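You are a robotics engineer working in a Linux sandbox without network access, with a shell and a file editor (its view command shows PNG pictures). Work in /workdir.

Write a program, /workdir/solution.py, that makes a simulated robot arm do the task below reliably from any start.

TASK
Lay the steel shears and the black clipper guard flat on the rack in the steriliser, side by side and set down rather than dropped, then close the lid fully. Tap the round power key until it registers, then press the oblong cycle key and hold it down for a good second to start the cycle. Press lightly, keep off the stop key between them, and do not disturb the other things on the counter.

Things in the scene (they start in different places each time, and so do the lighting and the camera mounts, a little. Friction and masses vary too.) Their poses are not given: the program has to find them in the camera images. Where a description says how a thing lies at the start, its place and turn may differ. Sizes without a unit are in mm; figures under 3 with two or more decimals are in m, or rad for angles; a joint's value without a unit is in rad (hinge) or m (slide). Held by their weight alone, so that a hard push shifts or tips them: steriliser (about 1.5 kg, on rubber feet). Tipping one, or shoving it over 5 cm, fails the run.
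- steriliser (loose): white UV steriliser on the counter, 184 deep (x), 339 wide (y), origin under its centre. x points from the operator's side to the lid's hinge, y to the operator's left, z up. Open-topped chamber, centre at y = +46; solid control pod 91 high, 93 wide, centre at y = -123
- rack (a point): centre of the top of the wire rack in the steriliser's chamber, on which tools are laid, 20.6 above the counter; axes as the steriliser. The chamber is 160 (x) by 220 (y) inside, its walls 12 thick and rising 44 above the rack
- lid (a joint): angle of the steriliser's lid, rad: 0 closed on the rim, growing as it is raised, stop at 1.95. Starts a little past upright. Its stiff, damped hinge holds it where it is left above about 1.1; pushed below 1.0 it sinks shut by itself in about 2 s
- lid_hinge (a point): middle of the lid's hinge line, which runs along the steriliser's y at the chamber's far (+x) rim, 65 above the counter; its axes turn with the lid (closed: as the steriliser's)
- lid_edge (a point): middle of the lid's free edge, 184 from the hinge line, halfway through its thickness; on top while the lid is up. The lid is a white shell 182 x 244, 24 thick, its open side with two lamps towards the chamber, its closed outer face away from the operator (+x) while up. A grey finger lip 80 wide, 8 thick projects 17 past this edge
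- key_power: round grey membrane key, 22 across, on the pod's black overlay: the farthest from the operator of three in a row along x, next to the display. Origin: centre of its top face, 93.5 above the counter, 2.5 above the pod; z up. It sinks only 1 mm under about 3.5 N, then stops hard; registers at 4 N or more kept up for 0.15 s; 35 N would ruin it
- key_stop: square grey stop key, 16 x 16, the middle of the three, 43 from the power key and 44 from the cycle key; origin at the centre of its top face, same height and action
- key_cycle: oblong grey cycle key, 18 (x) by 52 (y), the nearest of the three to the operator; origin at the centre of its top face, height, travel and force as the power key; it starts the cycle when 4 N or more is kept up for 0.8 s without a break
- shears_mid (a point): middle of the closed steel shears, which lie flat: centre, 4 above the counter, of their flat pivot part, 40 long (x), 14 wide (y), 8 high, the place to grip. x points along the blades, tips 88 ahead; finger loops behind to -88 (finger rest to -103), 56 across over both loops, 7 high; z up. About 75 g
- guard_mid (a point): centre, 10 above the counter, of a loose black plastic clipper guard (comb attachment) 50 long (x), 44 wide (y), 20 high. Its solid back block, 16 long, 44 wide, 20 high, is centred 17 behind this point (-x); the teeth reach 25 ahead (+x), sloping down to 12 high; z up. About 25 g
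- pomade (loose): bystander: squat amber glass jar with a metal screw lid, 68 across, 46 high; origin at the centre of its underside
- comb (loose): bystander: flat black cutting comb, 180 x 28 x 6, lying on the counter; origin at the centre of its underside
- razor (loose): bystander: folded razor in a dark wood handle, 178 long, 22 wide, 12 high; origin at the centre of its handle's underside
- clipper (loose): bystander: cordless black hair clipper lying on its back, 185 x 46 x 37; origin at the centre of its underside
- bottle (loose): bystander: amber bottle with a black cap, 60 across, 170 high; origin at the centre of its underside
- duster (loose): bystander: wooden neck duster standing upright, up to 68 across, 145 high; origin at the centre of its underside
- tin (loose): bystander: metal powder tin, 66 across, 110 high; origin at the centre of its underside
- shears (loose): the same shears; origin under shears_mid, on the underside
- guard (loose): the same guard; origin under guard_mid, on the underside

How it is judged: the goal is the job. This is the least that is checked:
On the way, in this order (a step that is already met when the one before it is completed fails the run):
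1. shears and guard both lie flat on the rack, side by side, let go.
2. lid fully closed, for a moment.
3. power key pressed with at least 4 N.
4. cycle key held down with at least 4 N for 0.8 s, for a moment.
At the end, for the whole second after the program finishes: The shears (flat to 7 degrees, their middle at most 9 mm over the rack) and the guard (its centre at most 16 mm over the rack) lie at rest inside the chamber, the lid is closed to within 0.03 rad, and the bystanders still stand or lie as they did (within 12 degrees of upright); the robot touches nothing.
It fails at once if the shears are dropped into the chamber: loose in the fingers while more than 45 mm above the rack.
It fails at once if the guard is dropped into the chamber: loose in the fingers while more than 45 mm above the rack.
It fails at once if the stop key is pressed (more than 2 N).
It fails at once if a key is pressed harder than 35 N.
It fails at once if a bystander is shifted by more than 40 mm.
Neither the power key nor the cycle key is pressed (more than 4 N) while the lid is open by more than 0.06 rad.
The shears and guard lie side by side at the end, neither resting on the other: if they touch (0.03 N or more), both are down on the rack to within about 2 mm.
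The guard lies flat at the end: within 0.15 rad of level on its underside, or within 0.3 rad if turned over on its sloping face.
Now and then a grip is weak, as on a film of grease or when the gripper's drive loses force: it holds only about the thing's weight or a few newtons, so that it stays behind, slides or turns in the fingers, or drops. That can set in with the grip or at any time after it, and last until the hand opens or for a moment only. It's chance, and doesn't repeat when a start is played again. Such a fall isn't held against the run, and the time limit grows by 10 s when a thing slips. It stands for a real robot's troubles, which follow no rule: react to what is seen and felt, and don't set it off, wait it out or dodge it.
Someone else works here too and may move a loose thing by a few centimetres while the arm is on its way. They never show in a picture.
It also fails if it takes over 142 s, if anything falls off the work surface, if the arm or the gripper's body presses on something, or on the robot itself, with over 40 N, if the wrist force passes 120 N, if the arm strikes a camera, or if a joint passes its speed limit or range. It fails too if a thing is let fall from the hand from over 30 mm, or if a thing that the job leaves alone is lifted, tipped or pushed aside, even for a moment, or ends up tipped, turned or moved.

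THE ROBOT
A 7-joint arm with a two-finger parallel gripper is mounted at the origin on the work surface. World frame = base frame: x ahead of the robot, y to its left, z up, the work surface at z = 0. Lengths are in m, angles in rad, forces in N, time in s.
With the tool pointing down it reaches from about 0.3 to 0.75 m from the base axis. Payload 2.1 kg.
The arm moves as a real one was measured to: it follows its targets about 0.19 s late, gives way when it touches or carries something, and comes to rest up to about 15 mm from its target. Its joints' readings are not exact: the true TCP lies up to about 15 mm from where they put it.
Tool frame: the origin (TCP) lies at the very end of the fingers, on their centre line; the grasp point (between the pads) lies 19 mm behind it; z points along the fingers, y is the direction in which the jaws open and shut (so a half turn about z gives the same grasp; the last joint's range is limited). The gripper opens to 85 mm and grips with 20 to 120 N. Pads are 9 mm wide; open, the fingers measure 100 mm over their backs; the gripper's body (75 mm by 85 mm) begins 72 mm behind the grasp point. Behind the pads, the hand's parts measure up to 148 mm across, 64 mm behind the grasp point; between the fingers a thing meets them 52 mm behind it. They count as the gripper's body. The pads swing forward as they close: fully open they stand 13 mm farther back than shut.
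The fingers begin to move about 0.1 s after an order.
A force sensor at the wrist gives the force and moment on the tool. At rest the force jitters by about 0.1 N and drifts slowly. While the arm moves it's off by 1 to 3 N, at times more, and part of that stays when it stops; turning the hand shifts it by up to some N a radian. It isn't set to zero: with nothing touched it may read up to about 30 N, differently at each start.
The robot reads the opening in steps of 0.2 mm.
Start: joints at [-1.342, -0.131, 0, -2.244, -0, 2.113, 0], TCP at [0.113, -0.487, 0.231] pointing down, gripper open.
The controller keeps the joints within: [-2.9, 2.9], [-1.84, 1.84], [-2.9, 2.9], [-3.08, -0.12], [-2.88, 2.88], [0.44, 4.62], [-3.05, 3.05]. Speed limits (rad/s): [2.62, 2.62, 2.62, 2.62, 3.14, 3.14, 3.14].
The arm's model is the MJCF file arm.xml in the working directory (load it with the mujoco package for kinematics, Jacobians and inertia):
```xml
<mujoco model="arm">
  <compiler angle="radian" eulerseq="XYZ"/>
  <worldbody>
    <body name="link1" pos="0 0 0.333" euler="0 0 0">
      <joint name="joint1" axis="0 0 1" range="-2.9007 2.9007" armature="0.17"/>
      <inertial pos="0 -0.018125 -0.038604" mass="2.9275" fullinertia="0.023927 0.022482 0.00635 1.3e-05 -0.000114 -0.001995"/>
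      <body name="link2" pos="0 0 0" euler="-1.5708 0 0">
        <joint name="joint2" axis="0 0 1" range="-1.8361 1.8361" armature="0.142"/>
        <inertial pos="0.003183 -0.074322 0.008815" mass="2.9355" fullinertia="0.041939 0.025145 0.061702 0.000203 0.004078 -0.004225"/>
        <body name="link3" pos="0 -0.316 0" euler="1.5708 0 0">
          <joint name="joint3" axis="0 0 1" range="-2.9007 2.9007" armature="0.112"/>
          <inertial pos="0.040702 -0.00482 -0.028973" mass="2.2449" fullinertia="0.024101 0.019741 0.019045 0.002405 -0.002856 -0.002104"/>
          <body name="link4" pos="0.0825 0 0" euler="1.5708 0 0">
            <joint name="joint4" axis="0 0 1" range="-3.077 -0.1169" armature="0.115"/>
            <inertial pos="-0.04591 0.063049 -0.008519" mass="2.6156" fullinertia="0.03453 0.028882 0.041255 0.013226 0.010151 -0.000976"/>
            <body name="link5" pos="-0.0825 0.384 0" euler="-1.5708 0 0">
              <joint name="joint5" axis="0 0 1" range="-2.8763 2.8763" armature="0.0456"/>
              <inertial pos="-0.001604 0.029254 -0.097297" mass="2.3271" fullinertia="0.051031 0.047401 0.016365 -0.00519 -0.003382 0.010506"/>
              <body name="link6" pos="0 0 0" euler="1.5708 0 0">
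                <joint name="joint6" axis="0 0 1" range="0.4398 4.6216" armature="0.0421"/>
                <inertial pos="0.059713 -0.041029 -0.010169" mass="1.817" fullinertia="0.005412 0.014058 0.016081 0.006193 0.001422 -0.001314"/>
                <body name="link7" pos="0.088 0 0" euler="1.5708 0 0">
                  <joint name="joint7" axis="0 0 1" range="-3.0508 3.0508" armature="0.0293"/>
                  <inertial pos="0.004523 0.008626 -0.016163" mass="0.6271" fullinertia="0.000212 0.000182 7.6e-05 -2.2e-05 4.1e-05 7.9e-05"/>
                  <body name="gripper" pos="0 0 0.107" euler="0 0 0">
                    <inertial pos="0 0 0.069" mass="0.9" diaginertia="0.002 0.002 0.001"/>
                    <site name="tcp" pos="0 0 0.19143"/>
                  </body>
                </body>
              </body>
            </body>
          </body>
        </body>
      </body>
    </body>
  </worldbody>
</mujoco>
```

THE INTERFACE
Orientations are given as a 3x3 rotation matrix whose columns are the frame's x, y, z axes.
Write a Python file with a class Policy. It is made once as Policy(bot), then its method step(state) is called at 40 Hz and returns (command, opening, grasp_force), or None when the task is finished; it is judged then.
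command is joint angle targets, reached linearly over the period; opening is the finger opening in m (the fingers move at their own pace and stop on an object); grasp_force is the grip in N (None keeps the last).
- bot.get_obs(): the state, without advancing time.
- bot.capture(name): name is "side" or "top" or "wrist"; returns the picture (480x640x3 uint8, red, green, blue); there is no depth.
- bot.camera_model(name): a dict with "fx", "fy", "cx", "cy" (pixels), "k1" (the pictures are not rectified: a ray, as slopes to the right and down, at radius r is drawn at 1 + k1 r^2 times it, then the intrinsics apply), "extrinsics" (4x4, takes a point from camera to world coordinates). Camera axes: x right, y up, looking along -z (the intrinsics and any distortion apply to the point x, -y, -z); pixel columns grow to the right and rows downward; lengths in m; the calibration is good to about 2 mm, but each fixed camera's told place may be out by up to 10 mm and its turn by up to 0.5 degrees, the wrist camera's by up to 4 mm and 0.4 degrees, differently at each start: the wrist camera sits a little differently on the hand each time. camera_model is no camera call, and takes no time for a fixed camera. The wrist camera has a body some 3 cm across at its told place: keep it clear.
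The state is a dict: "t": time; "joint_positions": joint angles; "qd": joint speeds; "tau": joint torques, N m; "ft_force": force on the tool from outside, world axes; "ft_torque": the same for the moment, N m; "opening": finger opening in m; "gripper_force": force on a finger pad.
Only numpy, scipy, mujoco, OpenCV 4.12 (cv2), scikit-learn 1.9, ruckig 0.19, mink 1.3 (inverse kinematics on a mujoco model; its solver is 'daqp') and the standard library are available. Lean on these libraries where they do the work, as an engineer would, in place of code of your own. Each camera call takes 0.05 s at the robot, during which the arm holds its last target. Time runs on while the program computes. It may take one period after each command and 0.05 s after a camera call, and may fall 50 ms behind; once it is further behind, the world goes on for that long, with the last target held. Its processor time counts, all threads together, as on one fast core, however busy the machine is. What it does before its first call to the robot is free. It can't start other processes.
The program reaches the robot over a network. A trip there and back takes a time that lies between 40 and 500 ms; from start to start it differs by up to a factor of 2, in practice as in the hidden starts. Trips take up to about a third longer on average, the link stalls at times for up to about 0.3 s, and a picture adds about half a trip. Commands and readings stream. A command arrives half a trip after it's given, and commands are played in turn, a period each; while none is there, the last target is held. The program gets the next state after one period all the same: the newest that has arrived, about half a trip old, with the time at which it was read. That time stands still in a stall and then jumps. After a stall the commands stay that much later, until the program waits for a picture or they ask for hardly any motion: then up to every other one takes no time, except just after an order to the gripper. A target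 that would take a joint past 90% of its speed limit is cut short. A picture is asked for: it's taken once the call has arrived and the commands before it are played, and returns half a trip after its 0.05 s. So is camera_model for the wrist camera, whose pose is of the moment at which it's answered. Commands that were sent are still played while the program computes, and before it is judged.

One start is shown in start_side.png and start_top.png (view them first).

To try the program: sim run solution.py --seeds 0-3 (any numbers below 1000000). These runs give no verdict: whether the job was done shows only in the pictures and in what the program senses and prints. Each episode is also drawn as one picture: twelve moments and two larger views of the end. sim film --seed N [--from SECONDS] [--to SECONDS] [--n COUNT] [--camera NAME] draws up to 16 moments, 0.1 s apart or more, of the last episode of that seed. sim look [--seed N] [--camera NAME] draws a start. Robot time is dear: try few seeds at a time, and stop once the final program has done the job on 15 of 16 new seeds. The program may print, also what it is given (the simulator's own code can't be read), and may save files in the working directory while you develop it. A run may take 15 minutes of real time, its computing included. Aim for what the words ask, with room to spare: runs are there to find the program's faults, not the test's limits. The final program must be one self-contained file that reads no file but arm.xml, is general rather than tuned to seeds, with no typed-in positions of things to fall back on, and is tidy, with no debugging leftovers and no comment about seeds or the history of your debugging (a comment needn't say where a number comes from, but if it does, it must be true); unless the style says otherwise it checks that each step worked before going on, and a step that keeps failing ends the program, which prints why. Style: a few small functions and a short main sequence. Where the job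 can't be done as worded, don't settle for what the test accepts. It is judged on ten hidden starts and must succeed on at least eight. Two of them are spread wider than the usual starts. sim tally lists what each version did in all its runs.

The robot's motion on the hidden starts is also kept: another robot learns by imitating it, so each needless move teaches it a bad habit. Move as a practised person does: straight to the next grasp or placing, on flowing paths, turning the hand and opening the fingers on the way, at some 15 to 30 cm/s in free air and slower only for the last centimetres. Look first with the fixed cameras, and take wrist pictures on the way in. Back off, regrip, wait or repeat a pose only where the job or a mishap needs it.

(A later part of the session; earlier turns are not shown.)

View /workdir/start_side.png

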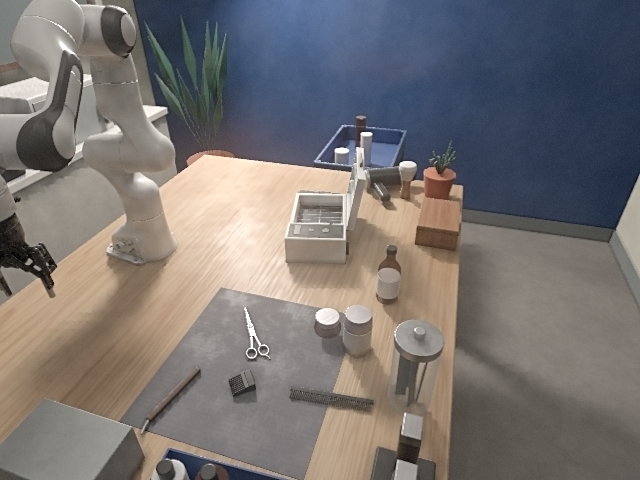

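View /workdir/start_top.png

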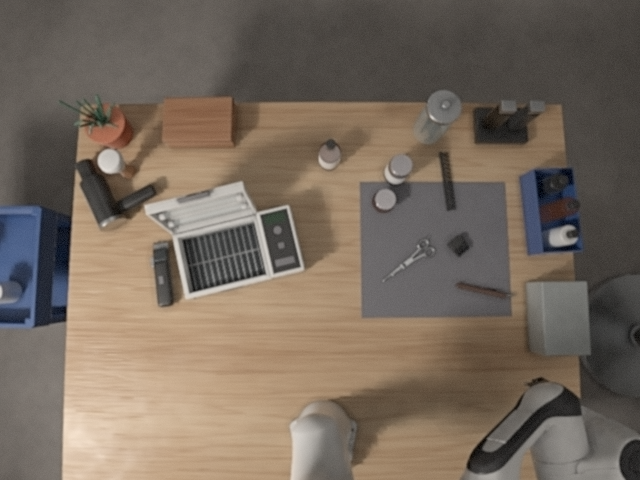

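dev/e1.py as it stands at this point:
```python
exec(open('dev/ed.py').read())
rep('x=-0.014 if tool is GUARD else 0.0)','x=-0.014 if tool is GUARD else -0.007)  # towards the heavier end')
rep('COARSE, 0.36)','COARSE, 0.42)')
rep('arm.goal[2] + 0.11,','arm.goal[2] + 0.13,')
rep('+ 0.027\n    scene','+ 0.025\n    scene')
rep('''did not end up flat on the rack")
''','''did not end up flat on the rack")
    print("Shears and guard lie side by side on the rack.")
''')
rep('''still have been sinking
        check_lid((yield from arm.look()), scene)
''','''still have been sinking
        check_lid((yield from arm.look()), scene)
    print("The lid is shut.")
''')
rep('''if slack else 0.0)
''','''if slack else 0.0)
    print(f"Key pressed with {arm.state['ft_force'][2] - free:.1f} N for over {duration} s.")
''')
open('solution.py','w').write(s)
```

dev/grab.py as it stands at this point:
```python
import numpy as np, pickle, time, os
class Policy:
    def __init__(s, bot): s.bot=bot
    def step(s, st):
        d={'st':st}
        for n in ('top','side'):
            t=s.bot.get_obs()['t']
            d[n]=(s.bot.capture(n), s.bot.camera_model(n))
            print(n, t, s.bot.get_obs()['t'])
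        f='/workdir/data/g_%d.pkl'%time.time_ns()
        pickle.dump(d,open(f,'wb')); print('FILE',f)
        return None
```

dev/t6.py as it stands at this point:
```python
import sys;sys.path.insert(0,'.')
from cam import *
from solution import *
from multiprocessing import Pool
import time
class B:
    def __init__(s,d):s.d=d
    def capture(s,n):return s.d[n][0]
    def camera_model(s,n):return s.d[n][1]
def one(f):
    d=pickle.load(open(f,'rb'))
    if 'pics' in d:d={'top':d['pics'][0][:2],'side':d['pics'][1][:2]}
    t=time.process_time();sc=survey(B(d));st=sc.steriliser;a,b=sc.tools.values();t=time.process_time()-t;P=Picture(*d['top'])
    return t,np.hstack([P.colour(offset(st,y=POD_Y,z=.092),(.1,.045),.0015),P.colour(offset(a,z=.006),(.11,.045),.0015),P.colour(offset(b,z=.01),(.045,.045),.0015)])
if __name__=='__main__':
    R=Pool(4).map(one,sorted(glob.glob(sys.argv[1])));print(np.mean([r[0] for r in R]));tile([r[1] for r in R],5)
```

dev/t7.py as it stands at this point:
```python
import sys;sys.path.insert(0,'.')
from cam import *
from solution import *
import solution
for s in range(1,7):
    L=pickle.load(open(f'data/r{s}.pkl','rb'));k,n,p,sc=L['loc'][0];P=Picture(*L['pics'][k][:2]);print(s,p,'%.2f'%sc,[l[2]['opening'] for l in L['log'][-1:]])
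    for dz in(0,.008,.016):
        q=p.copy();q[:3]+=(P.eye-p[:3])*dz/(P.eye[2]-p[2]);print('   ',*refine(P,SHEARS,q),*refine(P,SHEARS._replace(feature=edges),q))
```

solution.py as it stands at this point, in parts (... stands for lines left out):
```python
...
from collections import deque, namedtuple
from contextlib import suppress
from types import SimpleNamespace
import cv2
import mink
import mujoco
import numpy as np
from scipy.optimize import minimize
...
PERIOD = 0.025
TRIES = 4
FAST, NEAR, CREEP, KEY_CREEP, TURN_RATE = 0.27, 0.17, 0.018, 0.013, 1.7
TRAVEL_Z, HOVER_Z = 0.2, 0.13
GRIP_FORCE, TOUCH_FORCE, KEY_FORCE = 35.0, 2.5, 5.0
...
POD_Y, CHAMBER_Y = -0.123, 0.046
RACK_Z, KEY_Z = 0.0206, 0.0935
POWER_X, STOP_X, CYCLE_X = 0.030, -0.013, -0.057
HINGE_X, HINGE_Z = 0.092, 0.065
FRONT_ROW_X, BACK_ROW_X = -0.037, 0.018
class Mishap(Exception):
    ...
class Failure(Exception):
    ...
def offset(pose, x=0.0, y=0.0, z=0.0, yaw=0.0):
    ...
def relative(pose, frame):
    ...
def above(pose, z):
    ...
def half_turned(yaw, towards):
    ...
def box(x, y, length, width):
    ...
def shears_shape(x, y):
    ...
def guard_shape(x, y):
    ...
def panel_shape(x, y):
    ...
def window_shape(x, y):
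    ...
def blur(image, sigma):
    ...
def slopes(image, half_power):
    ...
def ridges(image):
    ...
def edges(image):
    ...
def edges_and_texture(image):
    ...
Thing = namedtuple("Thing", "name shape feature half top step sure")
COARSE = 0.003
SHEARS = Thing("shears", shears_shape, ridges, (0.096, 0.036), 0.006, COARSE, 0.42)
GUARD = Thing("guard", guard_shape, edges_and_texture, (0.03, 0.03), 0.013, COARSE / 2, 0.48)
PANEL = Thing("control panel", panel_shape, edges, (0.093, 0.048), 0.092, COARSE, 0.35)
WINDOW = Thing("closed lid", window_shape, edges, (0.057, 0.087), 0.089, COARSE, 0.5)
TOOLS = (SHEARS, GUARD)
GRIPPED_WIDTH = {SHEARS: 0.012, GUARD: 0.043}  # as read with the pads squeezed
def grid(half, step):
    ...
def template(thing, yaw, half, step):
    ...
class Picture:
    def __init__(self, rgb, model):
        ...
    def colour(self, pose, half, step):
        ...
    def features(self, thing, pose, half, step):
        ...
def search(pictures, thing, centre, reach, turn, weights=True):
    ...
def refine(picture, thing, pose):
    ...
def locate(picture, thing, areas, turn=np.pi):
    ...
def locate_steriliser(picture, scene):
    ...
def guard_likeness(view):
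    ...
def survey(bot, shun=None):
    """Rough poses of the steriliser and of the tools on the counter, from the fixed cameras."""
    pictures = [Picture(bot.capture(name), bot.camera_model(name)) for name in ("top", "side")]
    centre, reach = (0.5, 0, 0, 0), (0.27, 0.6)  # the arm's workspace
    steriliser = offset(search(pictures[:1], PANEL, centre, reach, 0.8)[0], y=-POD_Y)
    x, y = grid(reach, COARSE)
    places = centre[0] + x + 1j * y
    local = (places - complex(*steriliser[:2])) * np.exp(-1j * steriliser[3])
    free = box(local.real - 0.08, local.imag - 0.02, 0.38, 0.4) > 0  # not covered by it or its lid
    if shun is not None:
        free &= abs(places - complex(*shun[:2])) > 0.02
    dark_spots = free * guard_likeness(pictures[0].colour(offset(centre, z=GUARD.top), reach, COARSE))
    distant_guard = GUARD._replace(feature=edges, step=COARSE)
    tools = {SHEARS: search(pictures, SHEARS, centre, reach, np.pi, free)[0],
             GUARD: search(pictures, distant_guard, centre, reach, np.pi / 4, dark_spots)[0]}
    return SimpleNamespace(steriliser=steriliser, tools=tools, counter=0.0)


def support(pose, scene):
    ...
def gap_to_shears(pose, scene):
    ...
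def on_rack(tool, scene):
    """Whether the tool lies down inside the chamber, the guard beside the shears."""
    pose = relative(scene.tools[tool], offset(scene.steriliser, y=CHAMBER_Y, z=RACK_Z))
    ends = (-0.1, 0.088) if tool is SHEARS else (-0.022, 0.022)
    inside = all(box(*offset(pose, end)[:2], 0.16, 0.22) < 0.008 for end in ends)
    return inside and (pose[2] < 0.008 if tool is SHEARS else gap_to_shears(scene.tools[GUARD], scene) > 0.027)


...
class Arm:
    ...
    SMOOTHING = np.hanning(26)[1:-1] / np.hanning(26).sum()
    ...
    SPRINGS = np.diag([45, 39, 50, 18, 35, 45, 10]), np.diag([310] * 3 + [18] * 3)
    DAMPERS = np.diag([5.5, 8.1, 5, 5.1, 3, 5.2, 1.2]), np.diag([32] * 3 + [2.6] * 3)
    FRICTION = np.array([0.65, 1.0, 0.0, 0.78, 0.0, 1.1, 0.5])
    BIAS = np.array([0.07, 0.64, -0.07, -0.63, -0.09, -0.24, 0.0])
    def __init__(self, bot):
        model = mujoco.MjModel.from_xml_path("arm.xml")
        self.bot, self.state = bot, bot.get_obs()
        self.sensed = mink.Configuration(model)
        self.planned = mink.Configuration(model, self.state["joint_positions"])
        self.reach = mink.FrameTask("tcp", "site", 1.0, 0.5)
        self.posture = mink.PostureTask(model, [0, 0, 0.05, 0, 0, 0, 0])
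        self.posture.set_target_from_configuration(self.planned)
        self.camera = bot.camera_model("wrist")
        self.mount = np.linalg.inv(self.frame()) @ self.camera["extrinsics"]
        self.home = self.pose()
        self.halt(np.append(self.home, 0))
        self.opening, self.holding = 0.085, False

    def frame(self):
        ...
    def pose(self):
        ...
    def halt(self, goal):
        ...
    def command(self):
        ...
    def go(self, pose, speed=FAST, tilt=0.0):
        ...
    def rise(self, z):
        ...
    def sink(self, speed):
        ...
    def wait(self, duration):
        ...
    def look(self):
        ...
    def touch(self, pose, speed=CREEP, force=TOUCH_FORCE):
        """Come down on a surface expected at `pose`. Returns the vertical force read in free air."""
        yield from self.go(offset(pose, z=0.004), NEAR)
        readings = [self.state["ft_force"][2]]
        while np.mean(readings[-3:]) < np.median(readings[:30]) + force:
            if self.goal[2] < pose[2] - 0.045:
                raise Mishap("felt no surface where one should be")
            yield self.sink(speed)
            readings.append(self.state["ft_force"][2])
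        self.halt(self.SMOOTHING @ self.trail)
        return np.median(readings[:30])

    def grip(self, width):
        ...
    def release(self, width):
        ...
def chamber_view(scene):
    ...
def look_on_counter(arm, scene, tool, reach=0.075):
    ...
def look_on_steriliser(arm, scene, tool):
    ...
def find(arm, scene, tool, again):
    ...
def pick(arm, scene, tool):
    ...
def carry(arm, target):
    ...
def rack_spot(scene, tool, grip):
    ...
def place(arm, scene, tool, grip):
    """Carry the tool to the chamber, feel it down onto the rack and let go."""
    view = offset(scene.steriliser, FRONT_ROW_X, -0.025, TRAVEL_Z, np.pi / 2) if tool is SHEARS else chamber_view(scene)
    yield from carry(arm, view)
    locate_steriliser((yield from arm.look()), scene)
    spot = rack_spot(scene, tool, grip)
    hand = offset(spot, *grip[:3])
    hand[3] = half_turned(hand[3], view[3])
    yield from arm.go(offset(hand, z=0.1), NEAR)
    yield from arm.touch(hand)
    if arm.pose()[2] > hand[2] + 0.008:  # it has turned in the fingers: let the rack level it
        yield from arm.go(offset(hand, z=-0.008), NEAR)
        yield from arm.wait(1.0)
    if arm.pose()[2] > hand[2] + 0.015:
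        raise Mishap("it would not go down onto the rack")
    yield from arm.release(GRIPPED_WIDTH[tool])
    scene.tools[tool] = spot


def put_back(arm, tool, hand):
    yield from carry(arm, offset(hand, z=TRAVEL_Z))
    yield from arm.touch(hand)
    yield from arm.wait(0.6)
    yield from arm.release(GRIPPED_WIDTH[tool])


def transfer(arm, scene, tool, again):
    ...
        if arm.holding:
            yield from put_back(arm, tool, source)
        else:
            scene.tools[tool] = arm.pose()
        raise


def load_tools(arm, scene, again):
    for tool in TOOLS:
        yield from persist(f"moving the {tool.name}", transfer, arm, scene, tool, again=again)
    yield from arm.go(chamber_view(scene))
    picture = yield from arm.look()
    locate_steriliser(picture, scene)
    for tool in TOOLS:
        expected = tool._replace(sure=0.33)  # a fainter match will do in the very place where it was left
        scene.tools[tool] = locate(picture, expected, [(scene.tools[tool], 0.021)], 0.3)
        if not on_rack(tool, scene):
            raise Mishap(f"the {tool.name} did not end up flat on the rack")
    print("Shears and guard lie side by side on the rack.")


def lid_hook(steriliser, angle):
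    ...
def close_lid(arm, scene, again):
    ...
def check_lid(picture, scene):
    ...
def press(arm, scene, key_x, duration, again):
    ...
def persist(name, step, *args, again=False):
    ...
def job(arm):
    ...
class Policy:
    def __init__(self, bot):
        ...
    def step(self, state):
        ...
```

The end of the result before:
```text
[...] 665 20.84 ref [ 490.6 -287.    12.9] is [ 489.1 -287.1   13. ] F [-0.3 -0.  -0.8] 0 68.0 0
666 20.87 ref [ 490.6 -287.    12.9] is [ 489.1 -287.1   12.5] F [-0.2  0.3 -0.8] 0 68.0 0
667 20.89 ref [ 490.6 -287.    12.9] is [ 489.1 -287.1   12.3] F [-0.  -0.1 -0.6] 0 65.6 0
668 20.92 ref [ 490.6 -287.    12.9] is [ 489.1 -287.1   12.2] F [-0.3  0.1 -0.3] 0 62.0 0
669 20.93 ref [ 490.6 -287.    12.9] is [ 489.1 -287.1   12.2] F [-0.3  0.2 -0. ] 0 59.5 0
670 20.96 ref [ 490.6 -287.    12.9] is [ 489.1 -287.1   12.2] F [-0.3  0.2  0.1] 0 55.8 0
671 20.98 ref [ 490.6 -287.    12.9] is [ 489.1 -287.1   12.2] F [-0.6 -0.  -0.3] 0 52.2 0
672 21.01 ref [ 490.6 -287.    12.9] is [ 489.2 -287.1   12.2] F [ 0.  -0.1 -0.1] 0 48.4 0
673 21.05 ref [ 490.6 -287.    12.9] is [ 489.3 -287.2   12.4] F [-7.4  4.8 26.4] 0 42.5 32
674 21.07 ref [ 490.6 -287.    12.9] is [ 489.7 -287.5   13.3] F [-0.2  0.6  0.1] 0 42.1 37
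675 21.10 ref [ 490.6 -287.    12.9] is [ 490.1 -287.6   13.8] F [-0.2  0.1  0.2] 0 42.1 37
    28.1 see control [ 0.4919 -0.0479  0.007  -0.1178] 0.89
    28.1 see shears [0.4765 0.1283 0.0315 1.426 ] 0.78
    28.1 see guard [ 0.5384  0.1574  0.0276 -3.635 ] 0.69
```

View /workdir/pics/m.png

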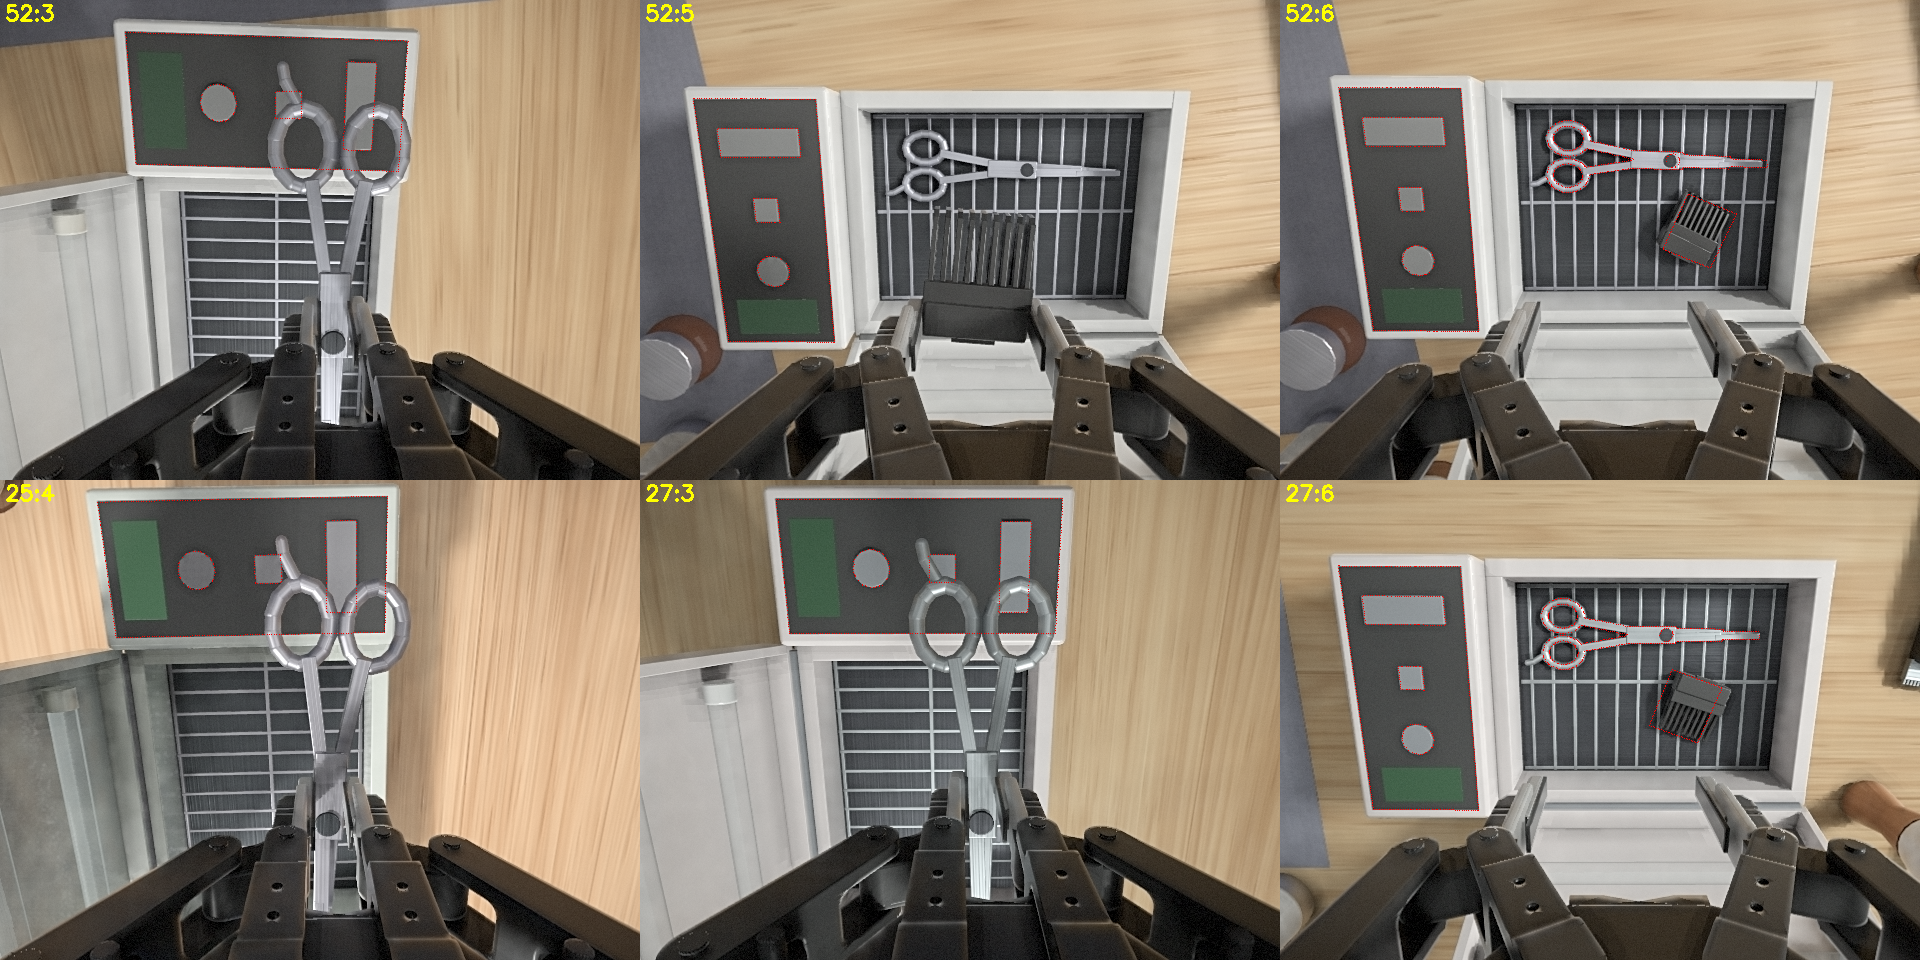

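```bash
cd /workdir; cat > dev/e1.py <<'E'
exec(open('dev/ed.py').read())
rep('pose[2] < 0.008 if','pose[2] < 0.012 if')
rep('offset(pose, z=0.004), NEAR','offset(pose, z=0.006), NEAR')
rep('''    view = offset(scene.steriliser, FRONT_ROW_X, -0.025, TRAVEL_Z, np.pi / 2) if tool is SHEARS else chamber_view(scene)
''','''    lengthwise_view = offset(scene.steriliser, FRONT_ROW_X, -0.025, TRAVEL_Z, np.pi / 2)
    view = lengthwise_view if tool is SHEARS else chamber_view(scene)
''')
rep('''def put_back(arm, tool, hand):
''','''def put_back(arm, tool, hand):
    """Return a tool that could not be placed to where it was picked up."""
''')
rep('''def load_tools(arm, scene, again):
''','''def load_tools(arm, scene, again):
    """Move both tools, and see on the way up that they lie as they should."""
''')
open('solution.py','w').write(s)
E
python dev/e1.py; awk 'length>120' solution.py; wc -l solution.py; md5sum solution.py; sim run solution.py --seeds 1000-1007
```

```text
607 solution.py
52f4fc28dba789ef255b9a91f723a909  solution.py
seed 1000: ran (43.68 s, 1.31 s of it while the program computed)
  peaks (forces smoothed over 0.04 s; joint_speed as a share of its limit): {'wrist_N': 11.95, 'joint_speed': 0.31}; upsets: ['shears was moved 30 mm at 3.6 s']
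  printed:
    Shears and guard lie side by side on the rack.
    The lid is shut.
    Key pressed with 6.3 N for over 0.15 s.
    Key pressed with 10.3 N for over 0.9 s.
seed 1001: ran (45.69 s, 1.3 s of it while the program computed)
  peaks (forces smoothed over 0.04 s; joint_speed as a share of its limit): {'wrist_N': 13.63, 'joint_speed': 0.42}; upsets: ['shears was moved 31 mm at 4.0 s']
  printed:
    Shears and guard lie side by side on the rack.
    The lid is shut.
    Key pressed with 7.9 N for over 0.15 s.
    Key pressed with 11.6 N for over 0.9 s.
seed 1002: ran (46.11 s, 1.4 s of it while the program computed)
  peaks (forces smoothed over 0.04 s; joint_speed as a share of its limit): {'wrist_N': 12.87, 'joint_speed': 0.43}
  printed:
    Shears and guard lie side by side on the rack.
    The lid is shut.
    Key pressed with 8.2 N for over 0.15 s.
    Key pressed with 11.0 N for over 0.9 s.
seed 1003: ran (43.29 s, 1.4 s of it while the program computed)
  peaks (forces smoothed over 0.04 s; joint_speed as a share of its limit): {'wrist_N': 10.88, 'joint_speed': 0.5}; upsets: ['shears was moved 34 mm at 3.3 s']
  printed:
    Shears and guard lie side by side on the rack.
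    The lid is shut.
    Key pressed with 7.3 N for over 0.15 s.
    Key pressed with 9.8 N for over 0.9 s.
seed 1004: ran (43.33 s, 1.42 s of it while the program computed)
  peaks (forces smoothed over 0.04 s; joint_speed as a share of its limit): {'wrist_N': 11.23, 'joint_speed': 0.64}; upsets: ['shears was moved 32 mm at 3.3 s']
  printed:
    Shears and guard lie side by side on the rack.
    The lid is shut.
    Key pressed with 7.0 N for over 0.15 s.
    Key pressed with 9.6 N for over 0.9 s.
seed 1005: ran (44.51 s, 1.28 s of it while the program computed)
  peaks (forces smoothed over 0.04 s; joint_speed as a share of its limit): {'wrist_N': 11.98, 'joint_speed': 0.41}
  printed:
    Shears and guard lie side by side on the rack.
    The lid is shut.
    Key pressed with 6.8 N for over 0.15 s.
    Key pressed with 10.1 N for over 0.9 s.
seed 1006: ran (45.78 s, 1.15 s of it while the program computed)
  peaks (forces smoothed over 0.04 s; joint_speed as a share of its limit): {'wrist_N': 14.0, 'joint_speed': 0.55}; upsets: ['shears was moved 27 mm at 4.3 s']
  printed:
    Shears and guard lie side by side on the rack.
    The lid is shut.
    Key pressed with 7.5 N for over 0.15 s.
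    Key pressed with 11.7 N for over 0.9 s.
seed 1007: ran (48.38 s, 3.93 s of it while the program computed)
  peaks (forces smoothed over 0.04 s; joint_speed as a share of its limit): {'wrist_N': 93.44, 'joint_speed': 0.75}; upsets: ['shears was moved 19 mm at 3.0 s']
  printed:
    moving the guard: the fingers got no firm hold; trying again
    moving the guard: the fingers closed to 68 mm; trying again
    moving the guard: the fingers got no firm hold; trying again
    Stopped: moving the guard failed 4 times: the fingers got no firm hold
seed 1000 drawn, picture: /workdir/pics/film_85_1000.png
seed 1001 drawn, picture: /workdir/pics/film_85_1001.png
seed 1002 drawn, picture: /workdir/pics/film_85_1002.png
seed 1003 drawn, picture: /workdir/pics/film_85_1003.png
seed 1004 drawn, picture: /workdir/pics/film_85_1004.png
seed 1005 drawn, picture: /workdir/pics/film_85_1005.png
seed 1006 drawn, picture: /workdir/pics/film_85_1006.png
seed 1007 drawn, picture: /workdir/pics/film_85_1007.png
8 run
```

View /workdir/pics/film_85_1007.png

```bash
cd /workdir; f=$(sim film --seed 1007 --from 16 --to 46 --n 16 --camera wrist | awk '{print $2}'); cp $f pics/m2.png
```

View /workdir/pics/m2.png

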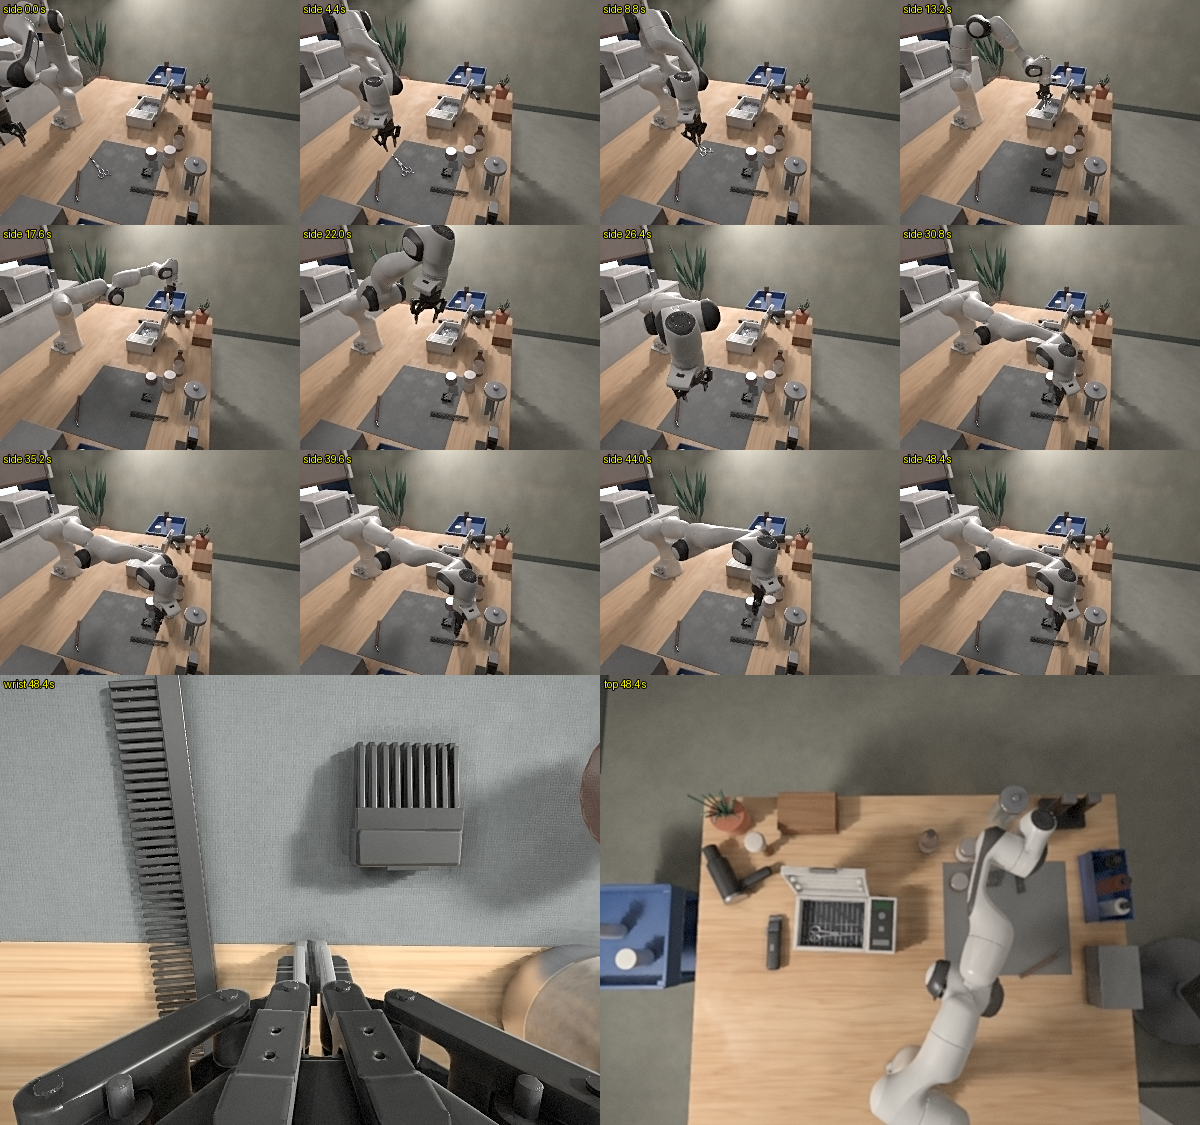

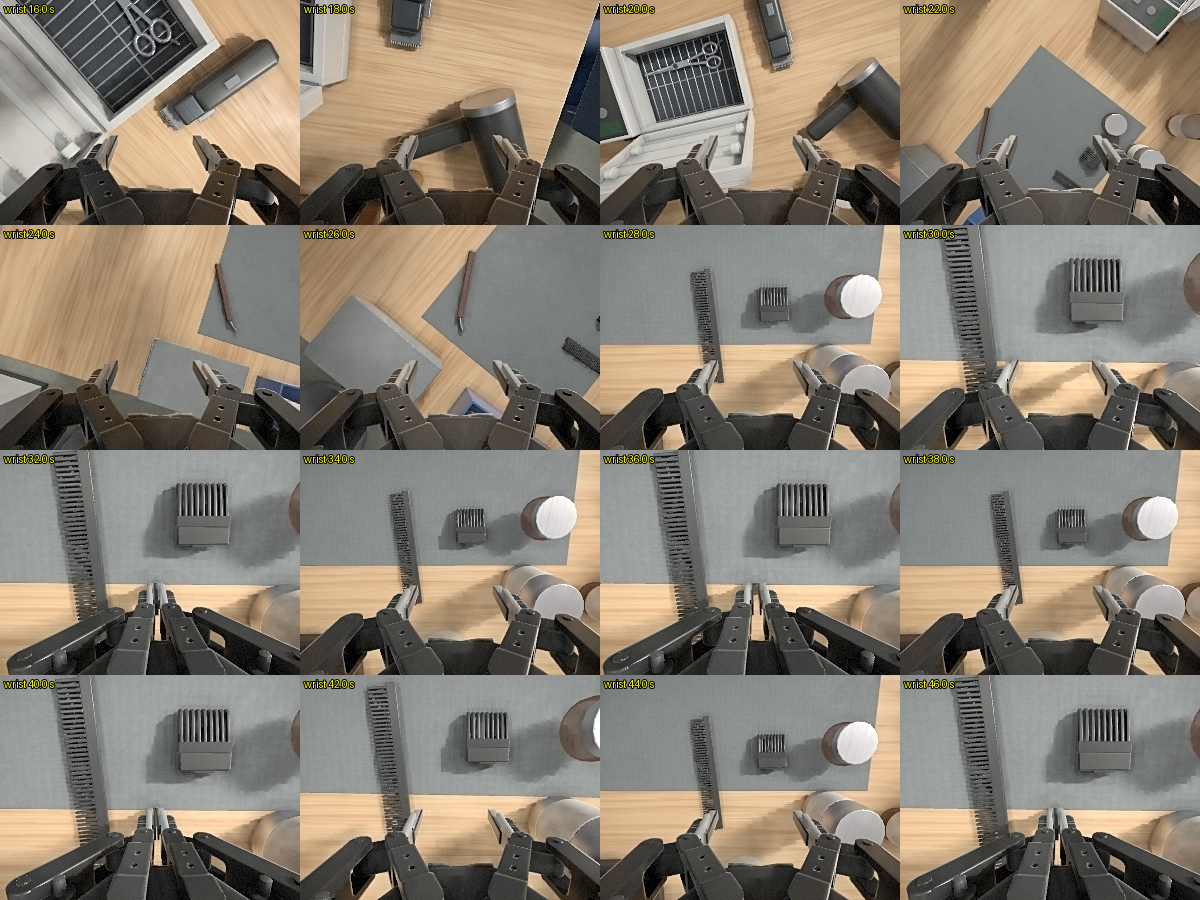

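```bash
cd /workdir; for r in 1007-1007 200-239; do sim run dev/grab.py --seeds $r > data/grab.log; grep -E "^seed [0-9]+:|FILE" data/grab.log| paste - - | awk '{gsub(":","",$2); print "mv",$NF,"data/s"$2".pkl"}' | sh; done
cat > dev/e1.py <<'E'
exec(open('dev/ed.py').read())
rep('''        self.bot, self.state = bot''','''        model.joint("joint4").range[1] = -0.75  # the elbow must never straighten and flip over
        self.bot, self.state = bot''')
rep('''    if shun is not None:''','''    free &= (abs(places) < 0.78) & (local.imag < 0.17)  # within reach, and not beyond its far end
    if shun is not None:''')
open('solution.py','w').write(s)
E
python dev/e1.py; cat > dev/t11.py <<'E'
from t6 import *
import solution as S
s0=S.search
def two(f):
    d=pickle.load(open(f,'rb'))
    if 'pics' in d:d={'top':d['pics'][0][:2],'side':d['pics'][1][:2]}
    maps=[];mm=cv2.minMaxLoc
    def srch(*a):
        V=[];cv2.minMaxLoc=lambda v:(V.append(v),mm(v))[1];r=s0(*a);cv2.minMaxLoc=mm;maps.append(np.max(V,0));return r
    S.search=srch;survey(B(d));o=[];ims=[];P=Picture(*d['top'])
    for k,m in enumerate(maps):
        for j in(0,1):
            _,b,_,(u,v)=mm(m);cv2.circle(m,(u,v),17,0,-1);o.append(b)
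            if k==2 or (k==1 and j==0):ims.append(P.colour((.5+(u-90)*.003,(v-200)*.003,.01,0),(.06,.06),.002))
    return o,np.hstack(ims)
if __name__=='__main__':
    fs=sorted(glob.glob('data/s[0-9]*.pkl'))+[f'data/r{s}.pkl' for s in(12,13,14,52)];R=Pool(4).map(two,fs);A=np.array([r[0] for r in R])
    for k in range(3):
        q=A[:,2*k+1]/A[:,2*k];print([(fs[i][5:-4],q[i].round(2).item()) for i in np.argsort(-q)[:7]],np.median(q))
    tile([R[i][1] for i in np.argsort(-q)],9)
E
python dev/t11.py
```

View /workdir/pics/m.png

```text
[('s206', 0.58), ('s219', 0.53), ('s5', 0.53), ('s202', 0.53), ('s222', 0.52), ('s236', 0.52), ('s48', 0.52)] 0.4807679710317074
[('s36', 0.83), ('s43', 0.8), ('s200', 0.78), ('s24', 0.73), ('s218', 0.71), ('s221', 0.7), ('s210', 0.7)] 0.5044113006379045
[('s233', 0.99), ('s216', 0.97), ('s238', 0.96), ('s231', 0.95), ('s22', 0.92), ('s40', 0.9), ('s31', 0.87)] 0.5892359016932829
```

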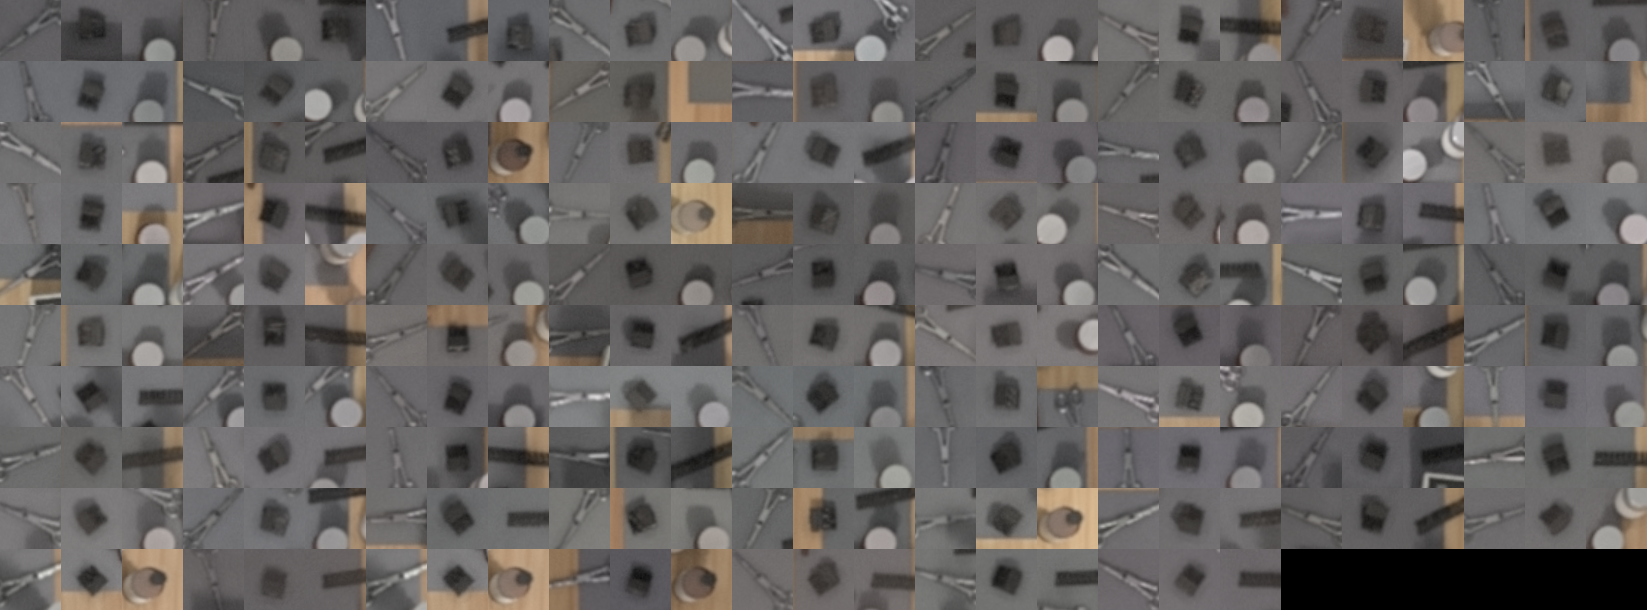

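```bash
cd /workdir; cat > dev/t12.py <<'E'
from t6 import *
import solution as S
s0=S.search
def two(f):
    d=pickle.load(open(f,'rb'));maps=[];mm=cv2.minMaxLoc
    def srch(*a):
        V=[];cv2.minMaxLoc=lambda v:(V.append(v),mm(v))[1];r=s0(*a);cv2.minMaxLoc=mm;maps.append(np.max(V,0));return r
    S.search=srch;S.guard_likeness=lambda v:1.;survey(B(d));P,Q=Picture(*d['top']),Picture(*d['side']);a=((.5,0,.013,0),(.27,.6),.003);tv,sv=P.colour(*a),Q.colour(*a)
    m=maps[2];base=m*guard_likeness(tv);t=base.copy();_,_,_,p=mm(t)
    if f[6:-4] in('216','238'):cv2.circle(t,p,17,0,-1);p=mm(t)[3]
    near=np.zeros(m.shape,'u1');cv2.circle(near,p,14,1,-1);near=near>0
    _,sat,val=cv2.split(cv2.cvtColor(blur(tv,1.5),cv2.COLOR_RGB2HSV));val=val+np.float32(1);R=np.hypot(*grid((.06,.06),.003));g=sat<65
    L=np.log(sv.max(2)+np.float32(10));tex=cv2.dilate(blur(abs(L-blur(L,1)),4),np.ones((9,9)));w=np.clip(tex/.06,.5,1)
    iso=lambda r,ri:cv2.erode(val,np.uint8(abs(R-r)<.002))/cv2.dilate(val,np.uint8(R<=ri))
    ring=np.float32(abs(R-.045)<.002);mean=cv2.filter2D(val,-1,ring/ring.sum())/val
    out=[]
    for s in(base,base*w,base*np.clip(tex/.045,.4,1),m*g*w,m*g*w*np.clip(iso(.045,.009),.6,1.2),m*g*w*np.clip(iso(.045,.013),.6,1.1),m*g*w*np.clip(iso(.054,.009),.6,1.2),m*g*w*np.clip(iso(.04,.009),.6,1.2),m*g*w*np.clip(iso(.045,0),.7,1.2)):out.append(s[~near].max()/s[near].max())
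    return out,tex[p[1],p[0]]
if __name__=='__main__':
    fs=sorted(glob.glob('data/s[0-9]*.pkl'));R=Pool(4).map(two,fs);A=np.array([r[0] for r in R]);print(np.sort([r[1] for r in R])[[0,1,5,40]])
    for q in A.T:print([(fs[i][5:-4],q[i].round(2).item()) for i in np.argsort(-q)[:6]],np.median(q).round(2))
    for s,k,px in((4,4,(190,280)),(5,4,(95,180)),(10,4,(420,320)),(22,2,(145,290)),(4,2,(70,300)),(52,4,(100,250))):
        L=pickle.load(open(f'data/r{s}.pkl','rb'));P=Picture(*L['pics'][k][:2]);r=np.linalg.solve(P.projection[:,:3],[*px,1]);g=np.append(P.eye+r*(.009-P.eye[2])/r[2],0)
        print('comb',s,max(refine(P,GUARD,m)[1] for m in search([P],GUARD,g,(.09,.036),3.14)[:8]))
E
python dev/t12.py
```

```text
[0.0213 0.0259 0.0366 0.0676]
[('s238', 1.04), ('s216', 1.04), ('s233', 0.99), ('s231', 0.95), ('s22', 0.92), ('s40', 0.9)] 0.59
[('s22', 1.09), ('s221', 0.97), ('s24', 0.83), ('s31', 0.8), ('s210', 0.78), ('s233', 0.75)] 0.43
[('s221', 1.32), ('s233', 0.96), ('s22', 0.92), ('s238', 0.89), ('s31', 0.87), ('s42', 0.77)] 0.47
[('s22', 1.12), ('s221', 0.99), ('s24', 0.95), ('s233', 0.93), ('s210', 0.89), ('s32', 0.83)] 0.58
[('s22', 1.1), ('s24', 0.94), ('s221', 0.93), ('s210', 0.85), ('s31', 0.8), ('s233', 0.78)] 0.46
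[('s22', 1.12), ('s24', 0.97), ('s221', 0.93), ('s210', 0.85), ('s31', 0.79), ('s32', 0.76)] 0.46
[('s22', 1.1), ('s221', 0.93), ('s210', 0.89), ('s25', 0.75), ('s31', 0.74), ('s32', 0.72)] 0.44
[('s22', 1.18), ('s24', 0.96), ('s221', 0.93), ('s233', 0.82), ('s210', 0.81), ('s228', 0.81)] 0.47
[('s22', 1.12), ('s221', 0.98), ('s24', 0.94), ('s210', 0.89), ('s233', 0.82), ('s31', 0.8)] 0.48
comb 4 0.11690837144851685
comb 5 0.1784381866455078
comb 10 0.3662702441215515
comb 22 0.06199900433421135
comb 4 0.3888353109359741
comb 52 0.2282845824956894
```

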